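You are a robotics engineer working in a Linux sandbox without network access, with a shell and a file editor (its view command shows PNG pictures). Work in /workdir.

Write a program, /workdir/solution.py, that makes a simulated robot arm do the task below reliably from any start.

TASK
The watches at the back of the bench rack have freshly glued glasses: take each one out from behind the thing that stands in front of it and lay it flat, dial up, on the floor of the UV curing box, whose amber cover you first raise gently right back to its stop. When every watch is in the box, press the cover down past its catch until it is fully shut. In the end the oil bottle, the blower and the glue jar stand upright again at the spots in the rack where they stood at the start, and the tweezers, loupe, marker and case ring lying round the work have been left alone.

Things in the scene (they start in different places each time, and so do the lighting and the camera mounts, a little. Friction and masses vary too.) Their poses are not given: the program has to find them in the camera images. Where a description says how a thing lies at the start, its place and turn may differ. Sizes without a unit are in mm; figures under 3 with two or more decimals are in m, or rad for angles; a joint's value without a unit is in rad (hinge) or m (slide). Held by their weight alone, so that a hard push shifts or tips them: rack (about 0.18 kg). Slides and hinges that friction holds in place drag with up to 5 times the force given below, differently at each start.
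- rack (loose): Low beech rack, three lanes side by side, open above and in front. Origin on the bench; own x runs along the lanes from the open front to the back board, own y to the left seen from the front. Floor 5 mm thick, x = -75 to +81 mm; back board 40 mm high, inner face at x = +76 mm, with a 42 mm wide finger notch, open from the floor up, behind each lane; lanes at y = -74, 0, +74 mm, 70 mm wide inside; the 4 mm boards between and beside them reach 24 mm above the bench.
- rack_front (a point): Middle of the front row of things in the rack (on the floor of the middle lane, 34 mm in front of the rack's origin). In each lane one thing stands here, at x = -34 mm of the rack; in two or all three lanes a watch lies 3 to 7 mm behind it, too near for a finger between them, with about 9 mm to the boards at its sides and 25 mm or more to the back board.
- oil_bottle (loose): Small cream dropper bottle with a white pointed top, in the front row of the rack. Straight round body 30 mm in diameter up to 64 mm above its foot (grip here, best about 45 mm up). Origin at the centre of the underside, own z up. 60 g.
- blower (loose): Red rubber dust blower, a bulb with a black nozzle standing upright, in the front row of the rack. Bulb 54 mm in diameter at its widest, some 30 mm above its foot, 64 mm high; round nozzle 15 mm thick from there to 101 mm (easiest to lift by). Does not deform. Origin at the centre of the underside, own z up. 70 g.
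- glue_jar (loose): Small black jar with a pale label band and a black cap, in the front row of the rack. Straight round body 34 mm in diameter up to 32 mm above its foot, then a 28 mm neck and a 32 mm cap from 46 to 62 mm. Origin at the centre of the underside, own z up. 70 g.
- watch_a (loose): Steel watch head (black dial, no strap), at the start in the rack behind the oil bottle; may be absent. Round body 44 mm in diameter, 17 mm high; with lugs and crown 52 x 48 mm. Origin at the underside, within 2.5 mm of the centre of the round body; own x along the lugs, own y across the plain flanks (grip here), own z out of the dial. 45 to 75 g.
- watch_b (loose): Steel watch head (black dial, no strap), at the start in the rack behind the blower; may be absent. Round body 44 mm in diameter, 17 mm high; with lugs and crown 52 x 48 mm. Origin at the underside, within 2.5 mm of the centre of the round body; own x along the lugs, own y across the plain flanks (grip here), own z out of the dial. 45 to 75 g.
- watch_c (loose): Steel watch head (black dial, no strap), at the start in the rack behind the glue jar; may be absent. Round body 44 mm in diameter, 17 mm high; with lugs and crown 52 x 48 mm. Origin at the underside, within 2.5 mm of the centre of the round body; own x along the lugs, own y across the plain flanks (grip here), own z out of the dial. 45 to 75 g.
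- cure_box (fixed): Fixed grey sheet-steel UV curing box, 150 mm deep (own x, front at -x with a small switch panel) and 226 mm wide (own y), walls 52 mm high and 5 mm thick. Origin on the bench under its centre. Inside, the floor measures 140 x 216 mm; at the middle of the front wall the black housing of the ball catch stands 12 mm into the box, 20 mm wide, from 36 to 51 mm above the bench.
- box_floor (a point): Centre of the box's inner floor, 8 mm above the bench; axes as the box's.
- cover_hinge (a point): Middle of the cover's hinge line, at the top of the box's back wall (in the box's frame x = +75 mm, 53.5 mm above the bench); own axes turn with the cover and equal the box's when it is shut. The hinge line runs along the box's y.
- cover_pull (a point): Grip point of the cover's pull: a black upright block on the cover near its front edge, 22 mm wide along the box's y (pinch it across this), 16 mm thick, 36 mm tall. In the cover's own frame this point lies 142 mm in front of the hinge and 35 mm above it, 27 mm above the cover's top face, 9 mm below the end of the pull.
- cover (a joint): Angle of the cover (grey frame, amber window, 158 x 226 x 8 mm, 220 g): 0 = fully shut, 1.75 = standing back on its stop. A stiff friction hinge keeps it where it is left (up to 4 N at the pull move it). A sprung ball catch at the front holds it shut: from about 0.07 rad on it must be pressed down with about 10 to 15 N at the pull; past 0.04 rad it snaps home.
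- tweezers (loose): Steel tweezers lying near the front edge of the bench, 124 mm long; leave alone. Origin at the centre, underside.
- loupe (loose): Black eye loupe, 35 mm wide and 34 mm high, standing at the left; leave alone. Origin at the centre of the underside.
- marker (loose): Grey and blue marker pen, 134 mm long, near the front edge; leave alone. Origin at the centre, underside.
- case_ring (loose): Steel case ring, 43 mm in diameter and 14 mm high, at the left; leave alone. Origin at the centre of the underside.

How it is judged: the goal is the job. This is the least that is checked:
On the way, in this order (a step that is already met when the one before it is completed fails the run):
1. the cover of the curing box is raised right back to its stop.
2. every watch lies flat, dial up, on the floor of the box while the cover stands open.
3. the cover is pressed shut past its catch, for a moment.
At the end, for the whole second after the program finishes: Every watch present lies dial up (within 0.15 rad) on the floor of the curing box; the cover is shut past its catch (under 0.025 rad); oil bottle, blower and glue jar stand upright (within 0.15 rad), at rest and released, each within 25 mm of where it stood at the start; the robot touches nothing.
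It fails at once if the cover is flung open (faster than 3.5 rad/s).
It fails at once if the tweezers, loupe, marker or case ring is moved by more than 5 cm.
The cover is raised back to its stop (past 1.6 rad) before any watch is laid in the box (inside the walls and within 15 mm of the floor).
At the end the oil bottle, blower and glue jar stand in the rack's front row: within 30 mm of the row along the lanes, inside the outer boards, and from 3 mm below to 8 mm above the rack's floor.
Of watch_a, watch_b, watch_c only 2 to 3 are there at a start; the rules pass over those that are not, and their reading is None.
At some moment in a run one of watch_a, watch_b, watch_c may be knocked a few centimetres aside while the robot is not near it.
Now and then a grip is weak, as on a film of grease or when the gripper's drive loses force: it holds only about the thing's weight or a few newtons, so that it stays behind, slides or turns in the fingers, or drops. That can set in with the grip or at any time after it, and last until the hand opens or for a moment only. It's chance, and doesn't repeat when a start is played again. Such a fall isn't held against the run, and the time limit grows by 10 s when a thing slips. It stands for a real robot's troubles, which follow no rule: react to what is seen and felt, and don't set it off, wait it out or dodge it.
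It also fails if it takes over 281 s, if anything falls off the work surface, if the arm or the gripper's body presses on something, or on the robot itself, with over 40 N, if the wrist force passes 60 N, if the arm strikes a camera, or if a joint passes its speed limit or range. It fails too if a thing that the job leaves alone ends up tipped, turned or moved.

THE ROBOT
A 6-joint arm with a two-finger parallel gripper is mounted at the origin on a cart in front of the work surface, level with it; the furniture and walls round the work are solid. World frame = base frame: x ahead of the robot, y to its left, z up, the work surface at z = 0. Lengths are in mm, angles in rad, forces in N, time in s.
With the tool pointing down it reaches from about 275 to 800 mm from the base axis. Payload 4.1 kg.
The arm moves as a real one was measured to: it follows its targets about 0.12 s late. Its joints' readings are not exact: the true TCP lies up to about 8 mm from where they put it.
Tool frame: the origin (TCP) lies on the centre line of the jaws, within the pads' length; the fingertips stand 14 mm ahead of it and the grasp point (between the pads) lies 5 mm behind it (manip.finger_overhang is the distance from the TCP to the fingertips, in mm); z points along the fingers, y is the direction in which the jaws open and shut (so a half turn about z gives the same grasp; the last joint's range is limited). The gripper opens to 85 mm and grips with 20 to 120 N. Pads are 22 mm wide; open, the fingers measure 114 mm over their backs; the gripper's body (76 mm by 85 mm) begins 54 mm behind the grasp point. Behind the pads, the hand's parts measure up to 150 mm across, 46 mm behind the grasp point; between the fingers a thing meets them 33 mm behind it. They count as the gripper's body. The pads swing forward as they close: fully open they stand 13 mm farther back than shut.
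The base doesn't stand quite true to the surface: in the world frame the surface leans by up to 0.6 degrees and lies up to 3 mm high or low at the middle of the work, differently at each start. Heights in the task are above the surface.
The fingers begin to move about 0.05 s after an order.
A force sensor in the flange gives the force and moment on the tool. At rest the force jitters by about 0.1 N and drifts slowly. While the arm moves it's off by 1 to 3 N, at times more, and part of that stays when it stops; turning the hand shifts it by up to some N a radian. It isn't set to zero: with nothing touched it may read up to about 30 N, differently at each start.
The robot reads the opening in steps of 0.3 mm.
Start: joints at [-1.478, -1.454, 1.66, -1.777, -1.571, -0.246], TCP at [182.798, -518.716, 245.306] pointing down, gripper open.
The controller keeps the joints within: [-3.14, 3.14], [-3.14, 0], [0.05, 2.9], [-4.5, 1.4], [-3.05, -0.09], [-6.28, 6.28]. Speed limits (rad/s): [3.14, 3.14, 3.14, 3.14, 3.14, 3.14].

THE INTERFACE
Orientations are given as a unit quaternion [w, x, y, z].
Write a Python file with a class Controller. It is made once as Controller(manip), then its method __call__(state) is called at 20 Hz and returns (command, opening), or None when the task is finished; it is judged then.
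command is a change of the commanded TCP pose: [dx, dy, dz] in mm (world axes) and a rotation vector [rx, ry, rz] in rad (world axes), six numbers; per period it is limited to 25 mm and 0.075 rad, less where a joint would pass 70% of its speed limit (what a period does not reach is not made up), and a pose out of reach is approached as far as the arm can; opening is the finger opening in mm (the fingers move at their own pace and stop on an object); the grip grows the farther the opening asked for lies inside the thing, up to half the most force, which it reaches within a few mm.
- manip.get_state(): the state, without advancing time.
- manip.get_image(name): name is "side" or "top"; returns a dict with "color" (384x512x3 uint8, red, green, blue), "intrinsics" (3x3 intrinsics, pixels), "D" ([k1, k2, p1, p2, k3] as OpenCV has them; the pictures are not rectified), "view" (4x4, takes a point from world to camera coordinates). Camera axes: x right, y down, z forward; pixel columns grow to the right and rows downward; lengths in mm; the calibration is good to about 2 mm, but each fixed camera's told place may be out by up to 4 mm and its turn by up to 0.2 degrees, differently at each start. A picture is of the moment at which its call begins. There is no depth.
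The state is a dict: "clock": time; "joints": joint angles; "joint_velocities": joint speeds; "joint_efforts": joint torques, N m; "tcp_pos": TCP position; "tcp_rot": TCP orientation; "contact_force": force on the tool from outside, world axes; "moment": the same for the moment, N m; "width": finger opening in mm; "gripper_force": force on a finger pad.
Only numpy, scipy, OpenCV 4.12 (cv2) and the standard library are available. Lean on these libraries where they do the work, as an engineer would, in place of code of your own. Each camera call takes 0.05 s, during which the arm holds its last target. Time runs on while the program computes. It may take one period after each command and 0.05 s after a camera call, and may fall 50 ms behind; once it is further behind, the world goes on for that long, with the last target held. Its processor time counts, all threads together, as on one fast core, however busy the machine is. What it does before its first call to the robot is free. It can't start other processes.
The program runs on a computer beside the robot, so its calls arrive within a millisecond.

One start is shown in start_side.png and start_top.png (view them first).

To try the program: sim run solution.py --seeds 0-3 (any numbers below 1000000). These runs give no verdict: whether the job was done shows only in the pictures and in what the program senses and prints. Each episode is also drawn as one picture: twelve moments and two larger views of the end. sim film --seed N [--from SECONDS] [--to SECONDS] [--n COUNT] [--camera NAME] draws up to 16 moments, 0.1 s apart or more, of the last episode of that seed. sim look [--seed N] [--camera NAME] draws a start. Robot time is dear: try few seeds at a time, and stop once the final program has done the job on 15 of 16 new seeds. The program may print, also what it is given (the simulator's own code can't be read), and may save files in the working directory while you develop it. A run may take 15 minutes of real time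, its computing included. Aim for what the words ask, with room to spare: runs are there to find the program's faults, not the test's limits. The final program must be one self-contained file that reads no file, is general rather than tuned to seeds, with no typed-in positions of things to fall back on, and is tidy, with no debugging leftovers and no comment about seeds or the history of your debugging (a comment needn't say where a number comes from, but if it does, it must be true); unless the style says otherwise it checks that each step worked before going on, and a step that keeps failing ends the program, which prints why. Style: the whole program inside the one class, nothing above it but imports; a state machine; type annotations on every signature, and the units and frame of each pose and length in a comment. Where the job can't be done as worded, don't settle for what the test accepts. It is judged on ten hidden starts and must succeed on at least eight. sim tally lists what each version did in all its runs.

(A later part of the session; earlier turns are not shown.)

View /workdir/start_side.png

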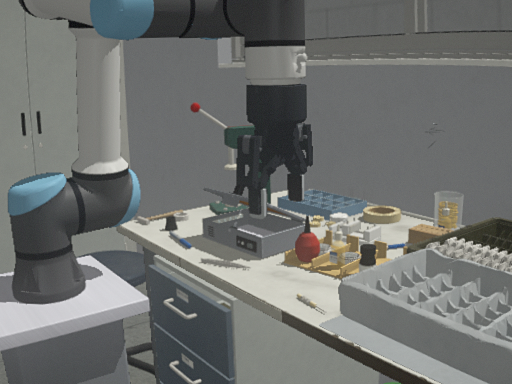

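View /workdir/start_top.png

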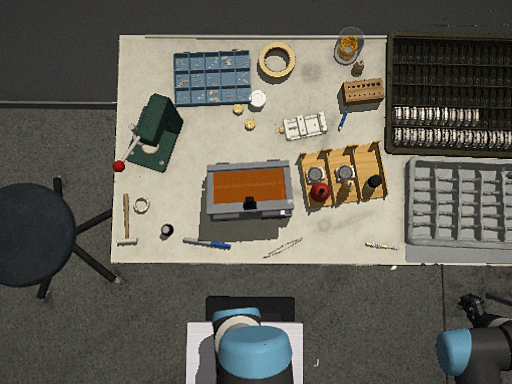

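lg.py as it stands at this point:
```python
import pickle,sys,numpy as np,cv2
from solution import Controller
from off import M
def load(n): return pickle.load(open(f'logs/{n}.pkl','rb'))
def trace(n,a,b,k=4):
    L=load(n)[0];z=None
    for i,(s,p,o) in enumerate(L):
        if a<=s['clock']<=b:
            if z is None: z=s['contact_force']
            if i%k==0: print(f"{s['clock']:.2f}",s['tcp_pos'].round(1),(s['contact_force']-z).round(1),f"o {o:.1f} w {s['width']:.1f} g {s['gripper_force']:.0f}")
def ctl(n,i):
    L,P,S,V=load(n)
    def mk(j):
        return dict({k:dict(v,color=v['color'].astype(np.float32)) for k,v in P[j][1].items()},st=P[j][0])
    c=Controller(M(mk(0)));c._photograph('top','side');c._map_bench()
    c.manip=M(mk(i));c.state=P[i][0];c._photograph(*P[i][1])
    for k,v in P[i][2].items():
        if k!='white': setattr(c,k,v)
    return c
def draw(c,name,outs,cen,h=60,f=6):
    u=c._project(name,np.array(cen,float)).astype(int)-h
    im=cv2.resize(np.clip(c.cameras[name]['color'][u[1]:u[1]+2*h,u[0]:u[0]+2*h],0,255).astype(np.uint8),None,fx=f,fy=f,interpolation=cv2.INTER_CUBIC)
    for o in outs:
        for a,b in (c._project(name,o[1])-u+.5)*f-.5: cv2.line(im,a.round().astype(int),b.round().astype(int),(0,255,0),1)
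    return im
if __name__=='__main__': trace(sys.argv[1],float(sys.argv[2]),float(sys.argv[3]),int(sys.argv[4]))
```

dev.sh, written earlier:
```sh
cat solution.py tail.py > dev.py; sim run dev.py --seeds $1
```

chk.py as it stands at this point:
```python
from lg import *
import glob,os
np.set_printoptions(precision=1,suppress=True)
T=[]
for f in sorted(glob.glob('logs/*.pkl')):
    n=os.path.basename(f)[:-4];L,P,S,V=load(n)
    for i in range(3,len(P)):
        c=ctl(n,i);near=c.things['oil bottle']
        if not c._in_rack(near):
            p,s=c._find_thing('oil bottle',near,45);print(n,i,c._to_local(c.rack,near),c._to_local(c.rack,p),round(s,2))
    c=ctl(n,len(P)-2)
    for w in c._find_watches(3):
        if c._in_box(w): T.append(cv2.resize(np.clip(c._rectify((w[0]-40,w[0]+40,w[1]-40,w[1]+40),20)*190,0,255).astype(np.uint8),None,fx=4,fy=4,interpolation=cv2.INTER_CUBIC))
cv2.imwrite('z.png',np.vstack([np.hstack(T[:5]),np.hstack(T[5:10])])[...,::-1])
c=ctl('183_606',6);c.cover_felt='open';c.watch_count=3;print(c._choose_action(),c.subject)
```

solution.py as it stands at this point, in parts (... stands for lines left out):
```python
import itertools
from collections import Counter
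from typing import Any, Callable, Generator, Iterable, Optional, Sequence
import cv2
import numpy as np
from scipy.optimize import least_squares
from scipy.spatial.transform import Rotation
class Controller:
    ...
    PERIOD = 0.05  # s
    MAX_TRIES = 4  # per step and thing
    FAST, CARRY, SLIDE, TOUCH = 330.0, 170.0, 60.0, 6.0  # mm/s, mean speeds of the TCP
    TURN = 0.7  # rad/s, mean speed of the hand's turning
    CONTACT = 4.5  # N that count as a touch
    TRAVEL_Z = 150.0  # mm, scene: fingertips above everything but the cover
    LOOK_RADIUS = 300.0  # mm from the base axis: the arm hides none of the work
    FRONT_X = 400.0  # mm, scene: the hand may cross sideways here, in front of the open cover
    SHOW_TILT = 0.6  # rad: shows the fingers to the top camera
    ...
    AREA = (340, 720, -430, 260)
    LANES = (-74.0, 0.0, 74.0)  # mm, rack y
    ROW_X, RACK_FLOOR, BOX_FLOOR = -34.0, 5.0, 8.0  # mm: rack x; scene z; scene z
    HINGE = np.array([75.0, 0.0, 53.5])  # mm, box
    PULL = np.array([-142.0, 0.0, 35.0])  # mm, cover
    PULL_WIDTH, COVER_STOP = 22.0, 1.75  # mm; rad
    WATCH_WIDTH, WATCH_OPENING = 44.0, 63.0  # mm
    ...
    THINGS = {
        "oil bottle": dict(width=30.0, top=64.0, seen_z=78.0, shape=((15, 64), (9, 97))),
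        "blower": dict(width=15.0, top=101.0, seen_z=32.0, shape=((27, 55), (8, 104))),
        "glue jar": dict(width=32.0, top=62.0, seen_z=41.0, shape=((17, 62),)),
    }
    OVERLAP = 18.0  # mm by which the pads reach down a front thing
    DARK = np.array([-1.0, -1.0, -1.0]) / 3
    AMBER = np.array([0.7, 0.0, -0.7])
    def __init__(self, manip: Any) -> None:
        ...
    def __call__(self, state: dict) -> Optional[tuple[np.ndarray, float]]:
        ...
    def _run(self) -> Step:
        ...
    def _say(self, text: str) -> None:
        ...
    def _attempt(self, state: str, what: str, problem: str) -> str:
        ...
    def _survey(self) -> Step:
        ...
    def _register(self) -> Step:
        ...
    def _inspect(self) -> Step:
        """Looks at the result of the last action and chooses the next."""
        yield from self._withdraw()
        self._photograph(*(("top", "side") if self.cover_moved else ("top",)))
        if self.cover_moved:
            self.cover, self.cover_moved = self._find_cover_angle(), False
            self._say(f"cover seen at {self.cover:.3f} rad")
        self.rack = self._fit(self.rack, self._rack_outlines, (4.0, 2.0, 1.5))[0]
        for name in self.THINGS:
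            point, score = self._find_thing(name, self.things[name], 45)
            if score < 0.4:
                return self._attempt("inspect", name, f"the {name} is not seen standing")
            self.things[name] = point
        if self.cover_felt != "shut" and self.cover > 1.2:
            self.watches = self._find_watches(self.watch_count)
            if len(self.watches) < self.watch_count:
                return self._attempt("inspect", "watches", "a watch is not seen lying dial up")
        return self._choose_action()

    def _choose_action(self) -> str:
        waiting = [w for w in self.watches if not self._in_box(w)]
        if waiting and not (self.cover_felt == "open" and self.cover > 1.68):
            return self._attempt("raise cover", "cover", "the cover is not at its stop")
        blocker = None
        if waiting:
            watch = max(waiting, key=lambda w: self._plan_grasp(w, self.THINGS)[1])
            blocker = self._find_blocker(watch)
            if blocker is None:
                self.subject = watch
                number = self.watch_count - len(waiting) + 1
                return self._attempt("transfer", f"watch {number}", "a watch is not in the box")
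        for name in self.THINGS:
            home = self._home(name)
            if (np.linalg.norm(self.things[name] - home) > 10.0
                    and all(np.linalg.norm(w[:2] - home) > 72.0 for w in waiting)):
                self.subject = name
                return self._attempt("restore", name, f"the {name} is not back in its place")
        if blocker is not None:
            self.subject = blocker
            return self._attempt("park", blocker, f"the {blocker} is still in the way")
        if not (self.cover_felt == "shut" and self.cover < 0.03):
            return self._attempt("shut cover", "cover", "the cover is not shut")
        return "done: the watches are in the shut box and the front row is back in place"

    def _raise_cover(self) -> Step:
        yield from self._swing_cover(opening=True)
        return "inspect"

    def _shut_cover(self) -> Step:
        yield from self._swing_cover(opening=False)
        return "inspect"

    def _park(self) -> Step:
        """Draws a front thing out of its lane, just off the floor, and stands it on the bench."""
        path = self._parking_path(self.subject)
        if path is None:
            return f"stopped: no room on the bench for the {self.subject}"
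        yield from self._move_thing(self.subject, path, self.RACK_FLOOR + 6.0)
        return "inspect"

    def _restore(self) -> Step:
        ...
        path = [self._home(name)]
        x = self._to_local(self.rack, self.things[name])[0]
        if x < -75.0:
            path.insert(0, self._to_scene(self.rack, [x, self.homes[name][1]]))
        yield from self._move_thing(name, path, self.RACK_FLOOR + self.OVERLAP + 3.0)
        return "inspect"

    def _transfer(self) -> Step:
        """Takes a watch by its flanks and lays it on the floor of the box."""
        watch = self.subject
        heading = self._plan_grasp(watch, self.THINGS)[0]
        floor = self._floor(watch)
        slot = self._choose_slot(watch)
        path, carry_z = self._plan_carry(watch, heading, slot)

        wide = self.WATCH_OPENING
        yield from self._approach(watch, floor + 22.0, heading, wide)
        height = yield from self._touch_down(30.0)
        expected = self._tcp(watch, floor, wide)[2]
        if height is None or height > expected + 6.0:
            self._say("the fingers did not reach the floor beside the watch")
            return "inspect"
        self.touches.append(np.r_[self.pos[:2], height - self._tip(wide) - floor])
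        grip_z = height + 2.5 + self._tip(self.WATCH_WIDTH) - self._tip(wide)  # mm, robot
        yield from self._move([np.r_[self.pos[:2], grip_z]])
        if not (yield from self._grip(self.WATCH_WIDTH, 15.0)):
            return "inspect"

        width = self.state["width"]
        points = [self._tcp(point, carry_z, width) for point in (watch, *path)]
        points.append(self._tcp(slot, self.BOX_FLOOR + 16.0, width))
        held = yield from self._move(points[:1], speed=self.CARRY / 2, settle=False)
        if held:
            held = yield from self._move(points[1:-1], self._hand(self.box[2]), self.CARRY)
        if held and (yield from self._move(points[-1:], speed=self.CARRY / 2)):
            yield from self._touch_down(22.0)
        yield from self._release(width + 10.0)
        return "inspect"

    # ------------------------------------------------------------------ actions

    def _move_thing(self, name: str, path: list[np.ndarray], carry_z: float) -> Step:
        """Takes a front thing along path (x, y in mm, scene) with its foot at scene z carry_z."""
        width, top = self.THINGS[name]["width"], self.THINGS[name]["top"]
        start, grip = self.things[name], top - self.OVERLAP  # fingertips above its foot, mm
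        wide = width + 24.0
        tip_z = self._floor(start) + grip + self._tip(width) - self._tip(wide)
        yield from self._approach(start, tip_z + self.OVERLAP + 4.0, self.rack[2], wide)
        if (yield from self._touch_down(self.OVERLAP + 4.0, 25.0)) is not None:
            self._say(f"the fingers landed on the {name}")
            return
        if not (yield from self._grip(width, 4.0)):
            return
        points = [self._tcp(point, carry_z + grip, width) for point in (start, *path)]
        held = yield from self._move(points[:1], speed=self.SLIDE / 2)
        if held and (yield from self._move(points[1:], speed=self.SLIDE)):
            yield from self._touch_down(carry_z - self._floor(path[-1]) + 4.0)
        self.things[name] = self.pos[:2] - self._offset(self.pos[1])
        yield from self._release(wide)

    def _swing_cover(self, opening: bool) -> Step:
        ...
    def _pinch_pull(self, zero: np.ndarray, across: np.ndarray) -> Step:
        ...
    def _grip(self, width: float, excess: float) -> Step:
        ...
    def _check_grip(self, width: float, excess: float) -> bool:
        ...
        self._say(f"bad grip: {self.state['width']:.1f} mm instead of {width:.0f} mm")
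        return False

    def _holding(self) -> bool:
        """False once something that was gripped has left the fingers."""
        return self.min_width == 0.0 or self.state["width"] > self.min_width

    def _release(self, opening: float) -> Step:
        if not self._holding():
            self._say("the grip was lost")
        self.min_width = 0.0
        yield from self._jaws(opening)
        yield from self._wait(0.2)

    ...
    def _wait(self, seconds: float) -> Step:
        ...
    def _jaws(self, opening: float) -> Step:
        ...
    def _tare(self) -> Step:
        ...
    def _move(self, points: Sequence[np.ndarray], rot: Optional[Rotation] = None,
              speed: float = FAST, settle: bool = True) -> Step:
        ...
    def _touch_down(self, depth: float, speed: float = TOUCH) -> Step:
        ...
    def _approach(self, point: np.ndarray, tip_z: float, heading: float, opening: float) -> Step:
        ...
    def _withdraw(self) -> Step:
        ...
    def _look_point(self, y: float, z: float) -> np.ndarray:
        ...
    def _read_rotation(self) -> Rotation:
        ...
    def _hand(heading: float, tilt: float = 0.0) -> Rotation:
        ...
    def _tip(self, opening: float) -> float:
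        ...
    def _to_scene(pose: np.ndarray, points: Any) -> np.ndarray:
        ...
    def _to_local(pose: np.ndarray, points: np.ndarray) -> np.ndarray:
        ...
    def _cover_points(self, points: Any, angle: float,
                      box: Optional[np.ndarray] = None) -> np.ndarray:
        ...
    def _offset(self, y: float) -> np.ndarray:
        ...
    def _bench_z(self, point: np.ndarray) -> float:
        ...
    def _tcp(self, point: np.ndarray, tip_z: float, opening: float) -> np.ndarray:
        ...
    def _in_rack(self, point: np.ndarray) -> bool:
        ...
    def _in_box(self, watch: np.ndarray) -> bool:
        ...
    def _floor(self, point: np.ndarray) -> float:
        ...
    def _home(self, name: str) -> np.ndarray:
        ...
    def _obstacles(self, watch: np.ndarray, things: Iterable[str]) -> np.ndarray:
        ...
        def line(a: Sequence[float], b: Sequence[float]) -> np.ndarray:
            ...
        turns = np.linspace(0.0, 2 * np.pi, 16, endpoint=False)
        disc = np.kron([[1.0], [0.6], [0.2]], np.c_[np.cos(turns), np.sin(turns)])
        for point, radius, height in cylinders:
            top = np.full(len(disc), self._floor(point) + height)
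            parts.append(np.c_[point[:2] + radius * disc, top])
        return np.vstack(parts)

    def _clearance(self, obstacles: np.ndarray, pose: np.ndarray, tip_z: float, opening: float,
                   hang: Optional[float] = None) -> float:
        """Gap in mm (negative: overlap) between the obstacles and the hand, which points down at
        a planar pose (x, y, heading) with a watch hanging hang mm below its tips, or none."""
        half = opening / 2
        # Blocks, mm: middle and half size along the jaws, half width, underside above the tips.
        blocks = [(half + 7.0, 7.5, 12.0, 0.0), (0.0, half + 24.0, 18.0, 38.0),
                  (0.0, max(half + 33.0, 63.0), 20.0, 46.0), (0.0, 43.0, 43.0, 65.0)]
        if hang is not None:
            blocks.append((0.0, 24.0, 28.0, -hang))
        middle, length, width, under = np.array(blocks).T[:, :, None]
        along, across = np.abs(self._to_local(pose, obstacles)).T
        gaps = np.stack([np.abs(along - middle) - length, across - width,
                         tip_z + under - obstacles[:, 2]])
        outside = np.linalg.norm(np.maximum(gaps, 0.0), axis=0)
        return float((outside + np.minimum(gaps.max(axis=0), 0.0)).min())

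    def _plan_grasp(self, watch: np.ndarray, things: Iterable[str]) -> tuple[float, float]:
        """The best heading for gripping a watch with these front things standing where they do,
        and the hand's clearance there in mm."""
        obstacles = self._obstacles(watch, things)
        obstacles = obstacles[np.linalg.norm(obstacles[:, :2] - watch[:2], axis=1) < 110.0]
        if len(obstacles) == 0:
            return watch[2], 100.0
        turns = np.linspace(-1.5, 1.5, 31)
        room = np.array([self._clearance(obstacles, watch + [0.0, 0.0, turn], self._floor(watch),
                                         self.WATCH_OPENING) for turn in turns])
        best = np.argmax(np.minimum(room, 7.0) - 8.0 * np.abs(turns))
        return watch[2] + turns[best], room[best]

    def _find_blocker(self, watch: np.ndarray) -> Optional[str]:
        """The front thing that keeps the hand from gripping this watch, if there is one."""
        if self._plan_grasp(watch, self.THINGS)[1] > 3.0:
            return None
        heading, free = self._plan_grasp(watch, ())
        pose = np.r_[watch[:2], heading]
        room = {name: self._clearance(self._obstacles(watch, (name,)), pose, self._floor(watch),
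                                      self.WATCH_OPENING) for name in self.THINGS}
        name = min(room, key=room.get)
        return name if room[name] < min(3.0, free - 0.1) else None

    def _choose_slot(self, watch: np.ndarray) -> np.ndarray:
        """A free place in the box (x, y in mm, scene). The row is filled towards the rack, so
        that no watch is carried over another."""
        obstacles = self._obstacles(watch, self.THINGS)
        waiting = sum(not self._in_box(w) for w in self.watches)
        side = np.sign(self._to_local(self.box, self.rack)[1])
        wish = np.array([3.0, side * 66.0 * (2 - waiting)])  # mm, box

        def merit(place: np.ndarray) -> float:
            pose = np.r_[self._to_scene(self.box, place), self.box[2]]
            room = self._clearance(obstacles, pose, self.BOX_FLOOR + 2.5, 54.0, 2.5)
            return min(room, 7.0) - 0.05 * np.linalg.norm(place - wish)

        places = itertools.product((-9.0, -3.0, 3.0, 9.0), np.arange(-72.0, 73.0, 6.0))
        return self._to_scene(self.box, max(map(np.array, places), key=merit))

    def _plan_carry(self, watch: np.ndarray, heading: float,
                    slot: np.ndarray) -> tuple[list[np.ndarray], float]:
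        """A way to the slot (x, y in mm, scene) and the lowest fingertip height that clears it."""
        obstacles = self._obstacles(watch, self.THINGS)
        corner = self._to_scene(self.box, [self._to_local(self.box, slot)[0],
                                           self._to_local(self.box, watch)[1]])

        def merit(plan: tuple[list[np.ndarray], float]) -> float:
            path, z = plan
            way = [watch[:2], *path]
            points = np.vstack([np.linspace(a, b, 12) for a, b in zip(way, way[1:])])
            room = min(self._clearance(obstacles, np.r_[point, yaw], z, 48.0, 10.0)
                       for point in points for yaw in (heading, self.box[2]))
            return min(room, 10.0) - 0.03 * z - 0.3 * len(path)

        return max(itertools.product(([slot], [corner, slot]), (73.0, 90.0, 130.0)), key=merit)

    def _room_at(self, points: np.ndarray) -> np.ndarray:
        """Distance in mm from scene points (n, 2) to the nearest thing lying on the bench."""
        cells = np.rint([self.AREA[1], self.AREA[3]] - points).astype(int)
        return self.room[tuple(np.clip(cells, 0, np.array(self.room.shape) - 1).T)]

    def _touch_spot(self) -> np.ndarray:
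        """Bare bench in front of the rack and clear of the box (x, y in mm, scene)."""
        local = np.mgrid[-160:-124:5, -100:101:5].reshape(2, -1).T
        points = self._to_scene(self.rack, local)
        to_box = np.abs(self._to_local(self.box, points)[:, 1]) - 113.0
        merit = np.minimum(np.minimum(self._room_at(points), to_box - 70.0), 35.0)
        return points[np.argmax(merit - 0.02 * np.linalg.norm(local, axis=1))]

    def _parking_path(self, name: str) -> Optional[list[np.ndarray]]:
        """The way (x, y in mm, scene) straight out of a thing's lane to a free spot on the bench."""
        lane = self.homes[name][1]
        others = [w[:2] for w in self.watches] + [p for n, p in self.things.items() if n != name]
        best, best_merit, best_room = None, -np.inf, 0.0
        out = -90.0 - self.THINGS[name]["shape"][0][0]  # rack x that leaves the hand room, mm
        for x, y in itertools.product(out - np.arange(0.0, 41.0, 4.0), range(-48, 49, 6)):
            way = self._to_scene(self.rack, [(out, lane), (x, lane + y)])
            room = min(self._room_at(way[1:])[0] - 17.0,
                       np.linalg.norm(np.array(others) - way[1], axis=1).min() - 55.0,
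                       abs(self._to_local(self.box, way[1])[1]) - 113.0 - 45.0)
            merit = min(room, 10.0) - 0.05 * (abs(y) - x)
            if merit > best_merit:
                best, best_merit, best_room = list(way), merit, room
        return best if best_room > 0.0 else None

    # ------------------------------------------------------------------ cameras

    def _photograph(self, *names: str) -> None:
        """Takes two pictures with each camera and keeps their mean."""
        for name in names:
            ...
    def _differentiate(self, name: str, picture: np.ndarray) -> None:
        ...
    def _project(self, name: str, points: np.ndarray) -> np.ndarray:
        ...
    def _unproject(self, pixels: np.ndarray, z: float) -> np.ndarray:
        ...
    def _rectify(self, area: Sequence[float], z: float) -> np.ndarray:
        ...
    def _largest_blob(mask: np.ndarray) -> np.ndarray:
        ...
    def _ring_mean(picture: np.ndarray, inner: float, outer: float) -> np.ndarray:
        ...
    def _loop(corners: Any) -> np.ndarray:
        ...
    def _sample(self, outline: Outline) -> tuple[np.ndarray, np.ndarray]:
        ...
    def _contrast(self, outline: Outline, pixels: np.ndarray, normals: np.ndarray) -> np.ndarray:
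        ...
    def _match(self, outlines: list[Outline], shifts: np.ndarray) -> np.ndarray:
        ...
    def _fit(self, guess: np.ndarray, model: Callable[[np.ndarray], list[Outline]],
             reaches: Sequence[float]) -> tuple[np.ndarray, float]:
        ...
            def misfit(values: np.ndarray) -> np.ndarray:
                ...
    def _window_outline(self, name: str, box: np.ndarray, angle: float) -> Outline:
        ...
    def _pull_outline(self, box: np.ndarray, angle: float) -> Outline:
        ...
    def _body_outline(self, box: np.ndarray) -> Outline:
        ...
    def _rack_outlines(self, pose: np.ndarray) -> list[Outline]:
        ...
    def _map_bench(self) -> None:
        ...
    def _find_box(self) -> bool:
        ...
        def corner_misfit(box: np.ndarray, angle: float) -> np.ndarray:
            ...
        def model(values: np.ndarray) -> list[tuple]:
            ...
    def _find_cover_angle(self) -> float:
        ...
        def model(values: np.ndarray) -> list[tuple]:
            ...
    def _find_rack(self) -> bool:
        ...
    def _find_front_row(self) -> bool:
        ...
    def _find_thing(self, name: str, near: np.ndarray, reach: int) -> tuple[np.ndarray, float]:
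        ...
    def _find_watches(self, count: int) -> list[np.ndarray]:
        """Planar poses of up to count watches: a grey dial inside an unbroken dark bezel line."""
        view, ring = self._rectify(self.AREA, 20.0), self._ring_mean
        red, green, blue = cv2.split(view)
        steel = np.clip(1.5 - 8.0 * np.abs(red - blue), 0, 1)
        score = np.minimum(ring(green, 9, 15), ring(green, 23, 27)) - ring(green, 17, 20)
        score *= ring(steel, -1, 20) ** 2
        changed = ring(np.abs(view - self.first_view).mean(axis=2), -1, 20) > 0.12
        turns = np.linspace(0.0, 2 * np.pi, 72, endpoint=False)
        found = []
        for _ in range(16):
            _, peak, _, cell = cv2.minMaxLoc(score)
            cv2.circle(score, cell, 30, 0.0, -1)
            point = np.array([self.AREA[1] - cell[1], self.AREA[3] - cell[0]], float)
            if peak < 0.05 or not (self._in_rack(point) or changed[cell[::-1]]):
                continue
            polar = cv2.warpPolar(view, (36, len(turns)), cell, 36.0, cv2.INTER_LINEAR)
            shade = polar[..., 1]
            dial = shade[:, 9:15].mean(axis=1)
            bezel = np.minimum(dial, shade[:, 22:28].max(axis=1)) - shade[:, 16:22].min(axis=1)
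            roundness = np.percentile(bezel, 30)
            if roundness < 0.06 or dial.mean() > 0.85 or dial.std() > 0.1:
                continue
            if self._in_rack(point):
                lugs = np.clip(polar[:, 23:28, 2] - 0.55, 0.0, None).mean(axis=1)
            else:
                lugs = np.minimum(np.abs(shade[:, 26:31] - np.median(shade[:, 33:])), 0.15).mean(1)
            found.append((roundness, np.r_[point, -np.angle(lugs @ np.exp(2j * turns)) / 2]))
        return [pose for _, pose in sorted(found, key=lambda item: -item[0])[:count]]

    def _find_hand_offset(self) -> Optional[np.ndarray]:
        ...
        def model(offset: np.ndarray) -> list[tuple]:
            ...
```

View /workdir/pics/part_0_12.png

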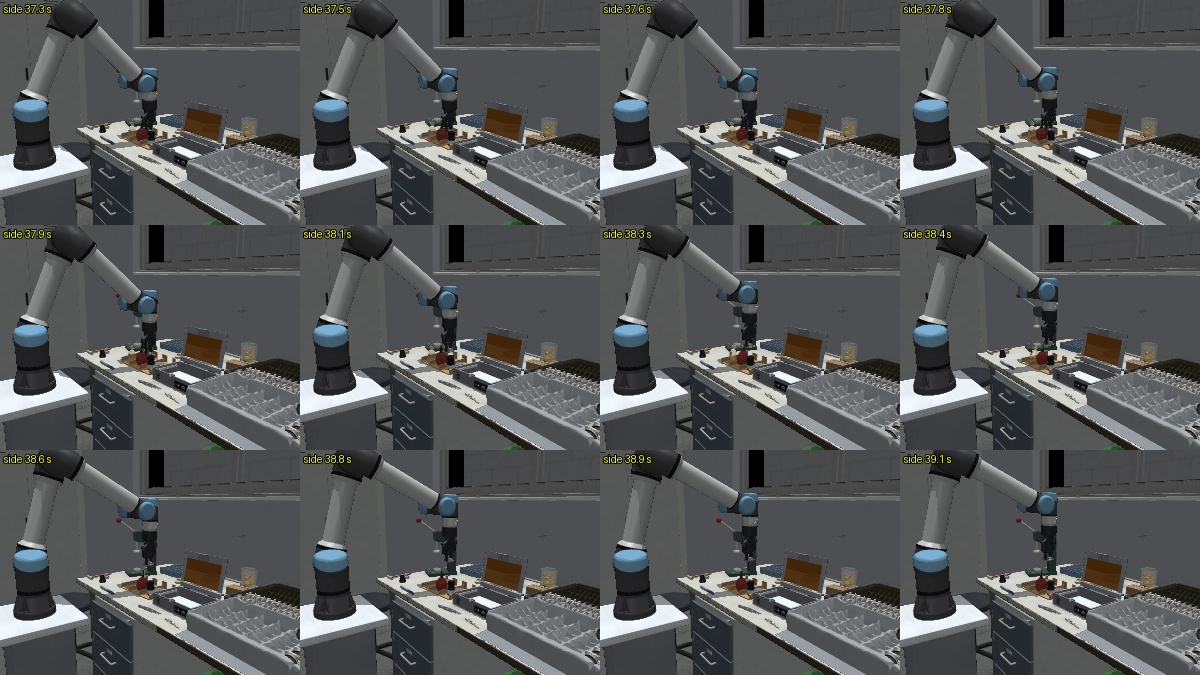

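```bash
cd /workdir; cat > dips.py <<'E'
from lg import *
import glob,os
for f in sorted(glob.glob(sys.argv[1])):
    L,P,S,V=pickle.load(open(f,'rb'));out=[];t0=None;lift=[]
    for i,(s,p,o) in enumerate(L):
        closed=o in(35.,21.,23.,6.,15.) and L[i-1][2]==o and L[i-3][2]==o
        if closed and t0 is None: t0=i;z0=s['tcp_pos'][2];f0=np.mean([l[0]['contact_force'][2] for l in L[i-13:i-9]]);dip=False;got=False;w0=s['width']
        if closed and o==35 and not got and s['tcp_pos'][2]>z0+8: got=True;lift.append(round(float(s['contact_force'][2]-f0),1))
        if closed and not dip and (s['gripper_force']<40 and o!=15 or s['gripper_force']<20): dip=True;out.append((round(s['clock'],1),o,round((i-t0)*.05,2),round(s['gripper_force'])))
        if not closed: t0=None
    print(f,out,lift)
E
python3 dips.py 'old/*'; python3 dips.py 'logs/*'
```

```text
old/133_751.pkl [] [-0.6, -0.3]
old/183_606.pkl [] [-1.5]
old/20_11.pkl [(104.8, 21.0, 0.0, 0), (111.0, 21.0, 0.0, 0), (117.2, 21.0, 0.0, 0), (123.5, 21.0, 0.0, 0)] [-1.3, -0.9]
old/310_14.pkl [(50.0, 35.0, 0.0, 23)] [-1.1, -0.8, -1.3]
old/322_865.pkl [(144.2, 21.0, 0.0, 0), (150.6, 21.0, 0.0, 0), (157.0, 21.0, 0.0, 0), (163.4, 21.0, 0.0, 0)] [-1.0, -1.6, -1.3]
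logs/183_606.pkl [] [-0.2, -1.0, -2.4]
logs/189_1468.pkl [] [-1.8, -1.0]
logs/20_11.pkl [] [-0.8, -0.9]
logs/231_1127.pkl [(68.8, 35.0, 0.05, 20)] [-1.9, -0.4, -0.5, -1.4]
logs/298_839.pkl [] [-3.3]
logs/332_220.pkl [(136.2, 35.0, 0.05, 15)] [-1.0, -0.3, -1.4, -0.4]
logs/422_310.pkl [] [-0.9, -0.6, -1.7]
logs/509_333.pkl [(69.1, 35.0, 0.05, 23)] [-1.3, -0.2, -0.4, -1.5]
```

```bash
cd /workdir; cat > ed.py <<'E'
s=open('/workdir/solution.py').read()
def rep(a,b):
    global s
    assert s.count(a)==1,(s.count(a),a)
    s=s.replace(a,b)
def span(a,b,t):
    global s
    i=s.index(a);j=s.index(b,i);s=s[:i]+t+s[j:]
def save(): open('/workdir/solution.py','w').write(s)
E
python3 - <<'E'
from ed import *
span('    def _choose_action(','    def _raise_cover','''    def _choose_action(self) -> str:
        waiting = [w for w in self.watches if not self._in_box(w)]
        if waiting and not (self.cover_felt == "open" and self.cover > 1.68):
            return self._attempt("raise cover", "cover", "the cover is not at its stop")
        away = [name for name in self.THINGS
                if np.linalg.norm(self.things[name] - self._home(name)) > 10.0]
        if waiting:
            # Nearest first: the later watches can then be carried low, over emptied lanes.
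            watch = min(waiting, key=lambda w: abs(self._to_local(self.box, w)[1]))
            blocker = self._find_blocker(watch)
            if blocker is None:
                self.subject = watch
                number = self.watch_count - len(waiting) + 1
                return self._attempt("transfer", f"watch {number}", "a watch is not in the box")
            if self._parking_path(blocker) is not None:
                self.subject = blocker
                return self._attempt("park", blocker, f"the {blocker} is still in the way")
            away = [name for name in away
                    if all(np.linalg.norm(w[:2] - self._home(name)) > 72.0 for w in waiting)]
            if not away:
                return f"stopped: there is no room on the bench for the {blocker}"
        if away:
            self.subject = away[0]
            return self._attempt("restore", away[0], f"the {away[0]} is not back in its place")
        if not (self.cover_felt == "shut" and self.cover < 0.03):
            return self._attempt("shut cover", "cover", "the cover is not shut")
        return "done: the watches are in the shut box and the front row is back in place"

''')
rep('''        if path is None:
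            return f"stopped: no room on the bench for the {self.subject}"
''','')
span('    def _transfer(','    # ------------------------------------------------------------------ actions','''    def _transfer(self) -> Step:
        """Takes a watch by its flanks and lays it on the floor of the box."""
        watch = self.subject
        heading = self._plan_grasp(watch, self.THINGS)[0]
        floor, wide = self._floor(watch), self.WATCH_OPENING
        grasp, free, hover = self._plan_pick(watch)
        slot = self._choose_slot(watch)
        path = self._plan_carry(watch, free, heading, slot)

        yield from self._approach(grasp, floor + hover, heading, wide)
        height = yield from self._touch_down(hover + 8.0)
        if height is None or height > self._tcp(grasp, floor, wide)[2] + 6.0:
            self._say("the fingers did not reach the floor beside the watch")
            return "inspect"
        self.touches.append(np.r_[self.pos[:2], height - self._tip(wide) - floor])
        grip_z = height + 2.5 + self._tip(self.WATCH_WIDTH) - self._tip(wide)  # mm, robot
        yield from self._move([np.r_[self.pos[:2], grip_z]])
        if not (yield from self._grip(self.WATCH_WIDTH, 15.0)):
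            return "inspect"

        width = self.state["width"]
        yield from self._move([self._tcp(free, floor + 5.0, width)])
        if self._firm():
            points = [self._tcp(point, point[2], width) for point in path]
            above_floor = self._tcp(slot, self.BOX_FLOOR + 16.0, width)
            if ((yield from self._move(points[:1], speed=self.CARRY / 2, settle=False))
                    and (yield from self._move(points[1:], self._hand(self.box[2]), self.CARRY))
                    and (yield from self._move([above_floor], speed=self.CARRY / 2))):
                yield from self._touch_down(22.0)
        yield from self._release(width + 10.0)
        return "inspect"

''')
rep('''        held = yield from self._move(points[:1], speed=self.SLIDE / 2)
        if held and (yield from self._move(points[1:], speed=self.SLIDE)):
            yield from self._touch_down(carry_z - self._floor(path[-1]) + 4.0)
        self.things[name] = self.pos[:2] - self._offset(self.pos[1])
''','''        yield from self._move(points[:1], speed=self.SLIDE / 2)
        if self._firm():
            yield from self._move(points[1:], speed=self.SLIDE)
        self.things[name] = self.pos[:2] - self._offset(self.pos[1])
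        if self._holding():
            yield from self._touch_down(carry_z - self._floor(self.things[name]) + 4.0)
''')
rep('''    def _release(''','''    def _firm(self) -> bool:
        """Whether the pads press hard enough for the thing to be carried."""
        if self._holding() and self.state["gripper_force"] < 15.0:
            self._say("the grip is weak")
            return False
        return self._holding()

    def _release(''')
span('    def _clearance(','    def _room_at','''    def _clearance(self, obstacles: np.ndarray, pose: np.ndarray, tip_z: float, opening: float,
                   hang: Optional[float] = None) -> np.ndarray:
        """Gaps in mm (negative: overlap) between the obstacles and each part of the hand, which
        points down at a planar pose (x, y, heading), with its fingertips at scene z tip_z and a
        watch reaching hang mm below them, or none."""
        pad, back = self.WATCH_WIDTH / 2, opening / 2 + 14.5
        # Blocks, mm: middle and half size along the jaws, half width, underside above the tips.
        # The first is all that a finger sweeps as it shuts on a watch.
        blocks = [((back + pad) / 2, (back - pad) / 2, 12.0, 0.0), (0.0, back + 10.0, 18.0, 38.0),
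                  (0.0, max(back + 18.5, 63.0), 20.0, 46.0), (0.0, 43.0, 43.0, 65.0)]
        if hang is not None:
            blocks.append((0.0, 24.0, 28.0, -hang))
        middle, length, width, under = np.array(blocks).T[:, :, None]
        along, across = np.abs(self._to_local(pose, obstacles)).T
        gaps = np.stack([np.abs(along - middle) - length, across - width,
                         tip_z + under - obstacles[:, 2]])
        outside = np.linalg.norm(np.maximum(gaps, 0.0), axis=0)
        return (outside + np.minimum(gaps.max(axis=0), 0.0)).min(axis=1)

    def _plan_grasp(self, watch: np.ndarray, things: Iterable[str]) -> tuple[float, float]:
        """The best heading for gripping a watch with these front things standing where they do,
        and the hand's clearance there in mm."""
        obstacles = self._obstacles(watch, things)
        turns = np.linspace(-1.55, 1.55, 63)
        gaps = np.array([self._clearance(obstacles, watch + [0.0, 0.0, turn], self._floor(watch),
                                         self.WATCH_OPENING) for turn in turns])
        room = gaps.min(axis=1)
        merit = np.minimum(gaps[:, 0], 7.0) + 2.0 * np.minimum(room, 4.0) - 8.0 * np.abs(turns)
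        return watch[2] + turns[merit.argmax()], room[merit.argmax()]

    def _find_blocker(self, watch: np.ndarray) -> Optional[str]:
        """The front thing that keeps the hand from gripping this watch, if there is one."""
        heading, free = self._plan_grasp(watch, ())
        pose = np.r_[watch[:2], heading]
        room = {name: self._clearance(self._obstacles(watch, (name,)), pose, self._floor(watch),
                                      self.WATCH_OPENING).min() for name in self.THINGS}
        name = min(room, key=room.get)
        return name if room[name] < min(4.0, free - 0.1) else None

    def _plan_pick(self, watch: np.ndarray) -> tuple[np.ndarray, np.ndarray, float]:
        """Where to grip a watch, and where to ease it before lifting so that it cannot take the
        rack along (x, y in mm, scene); and from how many mm above its floor to feel the way."""
        if not self._in_rack(watch):
            return watch[:2], watch[:2], 42.0
        x, y = self._to_local(self.rack, watch)
        to_middle = min((lane - y for lane in self.LANES), key=abs)
        forward = np.clip(x - 42.0, 0.0, 4.0)  # away from the back board
        grasp, free = self._to_scene(
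            self.rack, [(x - forward, y), (x - 2.0 * forward, y + np.clip(to_middle, -3.0, 3.0))])
        return grasp, free, 42.0 if x > 35.0 else 22.0

    def _choose_slot(self, watch: np.ndarray) -> np.ndarray:
        """A free place in the box (x, y in mm, scene). The row is filled towards the rack, so
        that no watch is carried over another."""
        obstacles = self._obstacles(watch, self.THINGS)
        waiting = sum(not self._in_box(w) for w in self.watches)
        side = np.sign(self._to_local(self.box, self.rack)[1])
        wish = np.array([3.0, side * 66.0 * (2 - waiting)])  # mm, box

        def merit(place: np.ndarray) -> float:
            pose = np.r_[self._to_scene(self.box, place), self.box[2]]
            room = self._clearance(obstacles, pose, self.BOX_FLOOR + 2.5, 54.0, 2.5).min()
            return min(room, 7.0) - 0.03 * np.linalg.norm(place - wish)

        places = itertools.product((-15.0, -9.0, -3.0, 3.0, 9.0), np.arange(-72.0, 73.0, 6.0))
        return self._to_scene(self.box, max(map(np.array, places), key=merit))

    def _plan_carry(self, watch: np.ndarray, start: np.ndarray, heading: float,
                    slot: np.ndarray) -> list[np.ndarray]:
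        """The fingertips' way (mm, scene) from above start to above the slot. It stays as low as
        it can, so that a watch that slips does not fall far, and rises only where it must."""
        obstacles = self._obstacles(watch, self.THINGS)
        heights = np.array([46.0, 73.0, 90.0, 130.0])

        def plan(corner: np.ndarray) -> tuple[float, list[np.ndarray]]:
            ends = self._to_scene(self.box, [corner, (slot_x, corner[1])])
            way = [start, *ends, slot]
            path, level, cost = [], 0, 0.0
            for a, b in zip(way, way[1:]):
                length = np.linalg.norm(b - a)
                points = np.linspace(a, b, int(length / 14.0) + 2)
                for before, point in zip(points, points[1:]):
                    was = level
                    while (room := clearance(point, heights[level])) < 8.0 and level < 3:
                        level += 1
                    if not path:
                        path.append(np.r_[before, heights[level]])
                    elif level > was:
                        path += [np.r_[before, heights[was]], np.r_[before, heights[level]]]
                    cost += (heights[level] + 200.0 * max(8.0 - room, 0.0)) * length / len(points)
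                path.append(np.r_[b, heights[level]])
            return cost, path

        def clearance(point: np.ndarray, z: float) -> float:
            return min(self._clearance(obstacles, np.r_[point, yaw], z, 48.0, 10.0).min()
                       for yaw in (heading, self.box[2]))

        # The way runs across to a corner, in line with the slot, and from there to the slot.
        (start_x, start_y), slot_x = self._to_local(self.box, start), self._to_local(self.box, slot)[0]
        corners = [(start_x, y) for y in (start_y, np.clip(start_y, -168.0, 168.0))]
        return min((plan(np.array(corner)) for corner in corners), key=lambda p: p[0])[1]

''')
# simpler way: straight, or by way of one corner in line with the slot
rep('''            ends = self._to_scene(self.box, [corner, (slot_x, corner[1])])
            way = [start, *ends, slot]
''','')
rep("def plan(corner: np.ndarray)","def plan(way: list[np.ndarray])")
span('        # The way runs across to a corner','    def _room_at','''        # Straight, or round the side of the open cover by a corner in line with the slot.
        x, y = self._to_local(self.box, slot)[0], self._to_local(self.box, start)[1]
        corners = self._to_scene(self.box, [(x, y), (x, np.clip(y, -170.0, 170.0))])
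        ways = [[start, slot]] + [[start, corner, slot] for corner in corners]
        return min(map(plan, ways), key=lambda result: result[0])[1]

''')
rep('''        others = [w[:2] for w in self.watches] + [p for n, p in self.things.items() if n != name]
''','''        others = np.array([point for other, point in self.things.items() if other != name])
        watches = np.array(self.watches)[:, :2]
''')
rep('''np.linalg.norm(np.array(others) - way[1], axis=1).min() - 55.0,''','''np.linalg.norm(others - way[1], axis=1).min() - 57.0,
                       np.linalg.norm(watches - way[1], axis=1).min() - 90.0,''')
rep('''        self.rack = self._fit(self.rack, self._rack_outlines, (4.0, 2.0, 1.5))[0]
''','''        self.rack, share = self._fit(self.rack, self._rack_outlines, (4.0, 2.0, 1.5))
        if share < 0.5 and not self._find_rack():
            return self._attempt("inspect", "rack", "the rack is not found")
''')
rep('''                lugs = np.clip(polar[:, 23:28, 2] - 0.55, 0.0, None).mean(axis=1)
''','''                rim = point - 28.0 * np.c_[np.sin(turns), np.cos(turns)]
                lugs = np.clip(polar[:, 23:28, 2] - 0.55, 0.0, None).mean(axis=1)
                lugs *= self._to_local(self.rack, rim)[:, 0] < 80.0  # the bench is pale too
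''')
save()
E
cat > chk2.py <<'E'
from lg import *
import glob,os,time
np.set_printoptions(precision=2,suppress=True,linewidth=200)
for f in sorted(glob.glob('logs/*.pkl')):
    n=os.path.basename(f)[:-4];c=ctl(n,3);c.cover=1.75;c.cover_felt='open';c.watches=c._find_watches(3);c.watch_count=len(c.watches);c._say=lambda t:None
    for k in c.THINGS:c.things[k]=c._find_thing(k,c.things[k],45)[0]
    print(n,'box in rack',c._to_local(c.rack,c.box),c._fit(c.rack,c._rack_outlines,(4,2,1.5))[1])
    for it in range(12):
        t=time.time();a=c._choose_action()
        if a=='park': c.things[c.subject]=c._parking_path(c.subject)[1];print('   park',c.subject,c._to_local(c.rack,c.things[c.subject]))
        elif a=='transfer':
            w=c.subject;h,r=c._plan_grasp(w,c.THINGS);g,fr,hv=c._plan_pick(w);sl=c._choose_slot(w);p=c._plan_carry(w,fr,h,sl)
            print('   watch',c._to_local(c.rack,w).round(),'%.2f %.2f room %.1f'%(w[2]-c.rack[2],h-c.rack[2],r),[np.r_[c._to_local(c.box,q),q[2]].round().astype(int).tolist() for q in p],round(time.time()-t,2));w[:2]=sl
        elif a=='restore': c.things[c.subject]=c._home(c.subject)
        else: print('  ',a);break
E
python3 chk2.py
```

```text
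183_606 box in rack [ -42.1  -299.69] 1.0
   park oil bottle [-105.    -73.51]
   watch [  5. -68.] 0.05 0.05 room 11.6 [[-3, 234, 46], [3, 170, 46], [3, 156, 46], [3, 156, 73], [3, -66, 73]] 0.08
   park glue jar [-107.      1.15]
   watch [13. -1.] -0.22 -0.22 room 9.9 [[-11, 305, 46], [3, 170, 46], [3, 157, 46], [3, 157, 73], [3, 0, 73]] 0.07
   park blower [-117.     73.34]
   watch [19. 73.] -0.10 -0.15 room 4.2 [[-21, 378, 46], [3, 170, 46], [3, 157, 46], [3, 157, 73], [3, 66, 73]] 0.07
   shut cover
189_1468 box in rack [ -48.3  -276.29] 1.0
   park blower [-117.      1.58]
   watch [17.  3.] -0.02 -0.02 room 4.0 [[25, 283, 46], [20, 258, 46], [20, 258, 90], [3, 170, 90], [3, 0, 90]] 0.07
   park oil bottle [-105.     75.96]
   watch [ 7. 79.] -0.06 -0.06 room 11.5 [[4, 356, 46], [4, 263, 46], [4, 263, 90], [3, 170, 90], [3, 66, 90]] 0.07
   shut cover
20_11 box in rack [115.84 372.29] 1.0
   park oil bottle [-105.    77.3]
   watch [ 6. 77.] -0.08 -0.08 room 11.9 [[-39, -315, 46], [-19, -164, 46], [-19, -164, 73], [3, 0, 73]] 0.05
   park glue jar [-107.    -74.63]
   watch [ 14. -59.] 0.21 0.01 room 7.1 [[-1, -446, 73], [0, -432, 73], [0, -432, 90], [3, -170, 90], [3, -66, 90]] 0.07
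   shut cover
231_1127 box in rack [ -21.27 -264.94] 0.875
   park oil bottle [-105.    -75.56]
   watch [ 10. -74.] -0.05 -0.05 room 10.0 [[62, 183, 46], [38, 178, 46], [38, 178, 73], [3, 170, 73], [3, -66, 73]] 0.07
   watch [63. -2.] -0.14 0.11 room 3.8 [[118, 249, 73], [95, 233, 73], [95, 233, 90], [3, 170, 90], [3, 0, 90]] 0.06
   park glue jar [-107.     76.16]
   watch [11. 75.] -0.07 -0.07 room 10.1 [[87, 329, 73], [80, 317, 73], [80, 317, 90], [74, 305, 90], [74, 305, 130], [3, 170, 130], [3, 66, 130]] 0.04
   shut cover
298_839 box in rack [ -18.51 -269.52] 0.875
   park glue jar [-107.  -70.]
   watch [ 14. -74.] -0.15 -0.15 room 8.8 [[26, 196, 46], [3, 170, 46], [3, 156, 46], [3, 156, 73], [3, -66, 73]] 0.06
   park blower [-117.     -1.03]
   watch [24.  3.] -0.10 -0.05 room 4.2 [[34, 271, 46], [3, 170, 46], [3, 157, 46], [3, 157, 73], [3, 0, 73]] 0.07
   watch [64. 77.] 0.14 0.04 room 3.0 [[64, 346, 73], [3, 170, 73], [3, 66, 73]] 0.06
   shut cover
332_220 box in rack [ 68.22 304.88] 1.0
   park oil bottle [-105.     59.83]
   watch [12. 79.] -0.18 -0.18 room 9.8 [[-17, -235, 46], [-11, -153, 46], [-11, -153, 73], [3, 66, 73]] 0.07
   park glue jar [-107.    -15.93]
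   watch [11. -1.] 0.15 0.15 room 10.0 [[-5, -310, 46], [0, -221, 46], [0, -221, 73], [3, -170, 73], [3, 0, 73]] 0.08
   park blower [-117.    -82.09]
   watch [ 21. -69.] 0.06 -0.09 room 4.0 [[18, -379, 46], [3, -379, 46], [3, -229, 46], [3, -229, 73], [3, -66, 73]] 0.06
   shut cover
422_310 box in rack [-27.51 290.93] 1.0
   park glue jar [-107.   76.]
   watch [13. 76.] -0.10 -0.10 room 8.8 [[62, -212, 46], [3, -170, 46], [3, -156, 46], [3, -156, 73], [3, 66, 73]] 0.08
   park blower [-117.    4.]
   watch [23.  6.] 0.03 -0.12 room 4.1 [[79, -281, 46], [3, -170, 46], [3, -157, 46], [3, -157, 73], [3, 0, 73]] 0.09
   park oil bottle [-105.    -72.02]
   watch [ 10. -70.] -0.18 -0.18 room 11.3 [[74, -358, 46], [3, -170, 46], [3, -157, 46], [3, -157, 73], [3, -66, 73]] 0.08
   shut cover
509_333 box in rack [ 97.97 273.27] 0.875
   park blower [-117.     78.33]
   watch [18. 74.] 0.34 0.34 room 6.0 [[-24, -213, 46], [-22, -187, 46], [-22, -187, 73], [3, 66, 73]] 0.05
   park oil bottle [-145.    -44.84]
   watch [7. 6.] -0.10 -0.10 room 11.5 [[-17, -285, 46], [-11, -204, 46], [-11, -204, 73], [3, 0, 73]] 0.07
   watch [ 60. -75.] -0.08 0.02 room 3.8 [[47, -347, 73], [3, -170, 73], [3, -66, 73]] 0.07
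   shut cover
```

```bash
cd /workdir; mv logs/* old/; sh dev.sh 12 | grep -v -e 's  park: [a-z ]*$' -e 's  restore: [a-z ]*$' -e 'transfer: watch .$' ; sh dev.sh 16-23 | grep -v -e 's  park: [a-z ]*$' -e 's  restore: [a-z ]*$' -e 'transfer: watch .$' -e 'cover: cover$' -e drawn; python3 dips.py 'logs/*'
```

```text
seed 12: ran (159.57 s, 1.02 s of it while the program computed)
  peaks (forces smoothed over 0.04 s; joint_speed as a share of its limit): {'wrist_N': 35.24, 'joint_speed': 0.4}
  printed:
       2.6 s  3 watches, cover at 0.48 rad
      10.7 s  raise cover: cover
      28.5 s  cover seen at 1.755 rad
     132.8 s  shut cover: cover
     157.9 s  cover seen at -0.010 rad
     157.9 s  done: the watches are in the shut box and the front row is back in place
    log 298_839 [[-291.5, 4.9, -7.2], [-21.5, 5.5, -5.3]] [[381.4, -25.7, 4.8], [528.4, -100.8, 7.4], [535.5, -23.3, 7.1], [569.5, 52.6, 5.6]]
    {'oil': [-0.6, -0.6], 'blo': [-1.0, -0.9], 'glu': [-1.0, -2.0]} [[4.0, -67.0], [4.0, -1.0], [3.0, 66.0]]
seed 12 drawn, picture: /workdir/pics/film_32_12.png
1 run
seed 16: ran (113.16 s, 0.86 s of it while the program computed)
  peaks (forces smoothed over 0.04 s; joint_speed as a share of its limit): {'wrist_N': 24.13, 'joint_speed': 0.47}
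  printed:
       2.6 s  3 watches, cover at 0.57 rad
      28.0 s  cover seen at 1.760 rad
     111.6 s  stopped: there is no room on the bench for the blower
    log 384_84 [[-286.8, 5.2, -0.4], [88.9, 7.2, 1.7]] [[374.8, -21.0, 7.2], [510.9, 19.3, 7.6], [501.2, 93.7, 7.4]]
    {'oil': [-1.0, 0.1], 'blo': [-0.3, -0.9], 'glu': [-2.1, -0.7]} [[4.0, -0.0], [4.0, -67.0], [16.0, 459.0]]
seed 17: ran (192.25 s, 1.6 s of it while the program computed)
  peaks (forces smoothed over 0.04 s; joint_speed as a share of its limit): {'wrist_N': 34.52, 'joint_speed': 0.38}
  printed:
       2.6 s  3 watches, cover at 0.51 rad
      28.0 s  cover seen at 1.765 rad
      41.7 s  park: blower (try 2)
     190.6 s  cover seen at -0.020 rad
     190.6 s  done: the watches are in the shut box and the front row is back in place
    log 838_109 [[-277.0, 7.4, -6.7], [26.2, 8.0, -2.9]] [[407.7, -299.7, 3.7], [542.6, -206.7, 5.4], [565.4, -285.7, 5.2], [538.4, -355.7, 4.6]]
    {'oil': [-0.7, -1.2], 'blo': [-1.6, -1.5], 'glu': [-2.2, 0.5]} [[3.0, 2.0], [2.0, 67.0], [3.0, -65.0]]
seed 18: ran (137.9 s, 0.6 s of it while the program computed)
  peaks (forces smoothed over 0.04 s; joint_speed as a share of its limit): {'wrist_N': 37.1, 'joint_speed': 0.43}
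  printed:
       2.6 s  2 watches, cover at 0.62 rad
      27.5 s  cover seen at 1.755 rad
     136.2 s  cover seen at -0.010 rad
     136.2 s  done: the watches are in the shut box and the front row is back in place
    log 362_593 [[-265.4, 3.0, -9.5], [68.9, 3.8, -4.2]] [[394.4, -293.1, 5.5], [555.2, -197.3, 8.1], [520.0, -356.5, 7.7]]
    {'oil': [-0.9, -1.1], 'blo': [-0.9, -1.0], 'glu': [0.1, -0.2]} [[3.0, 2.0], [2.0, -65.0]]
seed 19: ran (181.95 s, 1.3 s of it while the program computed)
  peaks (forces smoothed over 0.04 s; joint_speed as a share of its limit): {'wrist_N': 32.01, 'joint_speed': 0.45}
  printed:
       2.6 s  3 watches, cover at 0.49 rad
      28.4 s  cover seen at 1.760 rad
     180.3 s  cover seen at -0.010 rad
     180.3 s  done: the watches are in the shut box and the front row is back in place
    log 288_717 [[-229.6, 2.7, -9.6], [105.2, 3.1, -4.3]] [[459.1, -134.2, 4.0], [584.8, -175.6, 5.7], [571.7, -236.5, 5.3], [556.7, -316.6, 5.0]]
    {'oil': [-0.7, -1.1], 'blo': [-1.3, -2.5], 'glu': [-2.6, -1.8]} [[2.0, -65.0], [2.0, 68.0], [2.0, 2.0]]
seed 20: ran (138.53 s, 0.83 s of it while the program computed)
  peaks (forces smoothed over 0.04 s; joint_speed as a share of its limit): {'wrist_N': 35.53, 'joint_speed': 0.42}
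  printed:
       2.6 s  2 watches, cover at 0.52 rad
      27.3 s  cover seen at 1.745 rad
     136.9 s  cover seen at -0.020 rad
     136.9 s  done: the watches are in the shut box and the front row is back in place
    log 724_168 [[-226.6, 4.9, 1.0], [64.2, 6.3, 2.9]] [[443.4, -237.7, 6.7], [567.3, -148.5, 7.5], [607.9, -292.0, 9.2]]
    {'oil': [-0.2, 0.2], 'blo': [-1.1, -0.9], 'glu': [-1.0, 0.2]} [[3.0, 1.0], [3.0, -65.0]]
seed 21: ran (207.42 s, 1.43 s of it while the program computed)
  peaks (forces smoothed over 0.04 s; joint_speed as a share of its limit): {'wrist_N': 31.41, 'joint_speed': 0.38}
  printed:
       2.6 s  3 watches, cover at 0.43 rad
      28.0 s  cover seen at 1.775 rad
      77.8 s  the grip is weak
      80.3 s  transfer: watch 2 (try 2)
     121.0 s  the grip is weak
     123.6 s  transfer: watch 3 (try 2)
     205.7 s  cover seen at 0.005 rad
     205.7 s  done: the watches are in the shut box and the front row is back in place
    log 441_385 [[-226.7, 1.9, -7.4], [41.7, 1.7, -5.9]] [[459.9, -284.1, 8.5], [567.8, -155.9, 7.1], [595.9, -226.3, 7.4], [597.9, -229.3, 7.5], [631.9, -304.4, 8.1], [632.9, -303.4, 8.1]]
    {'oil': [0.6, -2.2], 'blo': [-0.2, -1.0], 'glu': [-1.3, -0.7]} [[3.0, 1.0], [3.0, -64.0], [3.0, 66.0]]
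seed 22: ran (192.79 s, 1.54 s of it while the program computed)
  peaks (forces smoothed over 0.04 s; joint_speed as a share of its limit): {'wrist_N': 37.5, 'joint_speed': 0.43}
  printed:
       2.6 s  3 watches, cover at 0.59 rad
      28.1 s  cover seen at 1.760 rad
     107.3 s  the grip is weak
     109.8 s  transfer: watch 3 (try 2)
     191.1 s  cover seen at -0.005 rad
     191.1 s  done: the watches are in the shut box and the front row is back in place
    log 270_700 [[-251.9, 4.8, -2.7], [33.0, 5.6, -0.1]] [[427.6, -297.1, 4.8], [541.0, -178.0, 4.1], [555.8, -250.7, 4.5], [584.8, -318.7, 5.0], [583.8, -318.7, 5.0]]
    {'oil': [-1.7, -1.5], 'blo': [-1.3, -0.5], 'glu': [-0.9, 0.4]} [[2.0, -66.0], [3.0, 65.0], [2.0, -1.0]]
seed 23: ran (204.35 s, 1.3 s of it while the program computed)
  peaks (forces smoothed over 0.04 s; joint_speed as a share of its limit): {'wrist_N': 34.58, 'joint_speed': 0.49}
  printed:
       2.6 s  3 watches, cover at 0.49 rad
      28.8 s  cover seen at 1.760 rad
      78.3 s  the grip is weak
      80.8 s  transfer: watch 2 (try 2)
      89.2 s  the grip is weak
      91.7 s  transfer: watch 2 (try 3)
     202.7 s  cover seen at -0.015 rad
     202.7 s  done: the watches are in the shut box and the front row is back in place
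    log 873_532 [[-214.8, 4.2, -1.4], [63.3, 4.8, 0.4]] [[437.5, 81.5, 6.7], [577.6, -12.1, 8.7], [569.8, 54.3, 8.5], [571.8, 55.3, 8.4], [573.8, 58.4, 8.5], [585.8, 133.4, 8.2]]
    {'oil': [0.0, 0.0], 'blo': [-1.0, -0.2], 'glu': [-0.0, -0.0]} [[5.0, -67.0], [5.0, -1.0], [5.0, 67.0]]
8 run
logs/270_700.pkl [(106.7, 35.0, 0.05, 15)] [-0.9, -2.0, -1.6]
logs/288_717.pkl [] [-0.9, -0.8, -0.7]
logs/298_839.pkl [] [-1.6, -0.4, -1.3]
logs/362_593.pkl [] [-2.0, -1.1]
logs/384_84.pkl [] [-0.9, 0.1]
logs/441_385.pkl [(77.2, 35.0, 0.05, 15), (120.3, 35.0, 0.05, 19), (137.7, 35.0, 2.9, 8)] [-1.1, -1.0, -1.9]
logs/724_168.pkl [] [-1.0, -1.3]
logs/838_109.pkl [] [-1.3, -1.0, -1.3]
logs/873_532.pkl [(77.7, 35.0, 0.05, 10), (89.2, 35.0, 0.6, 20)] [-0.7, -1.8, -1.5]
```

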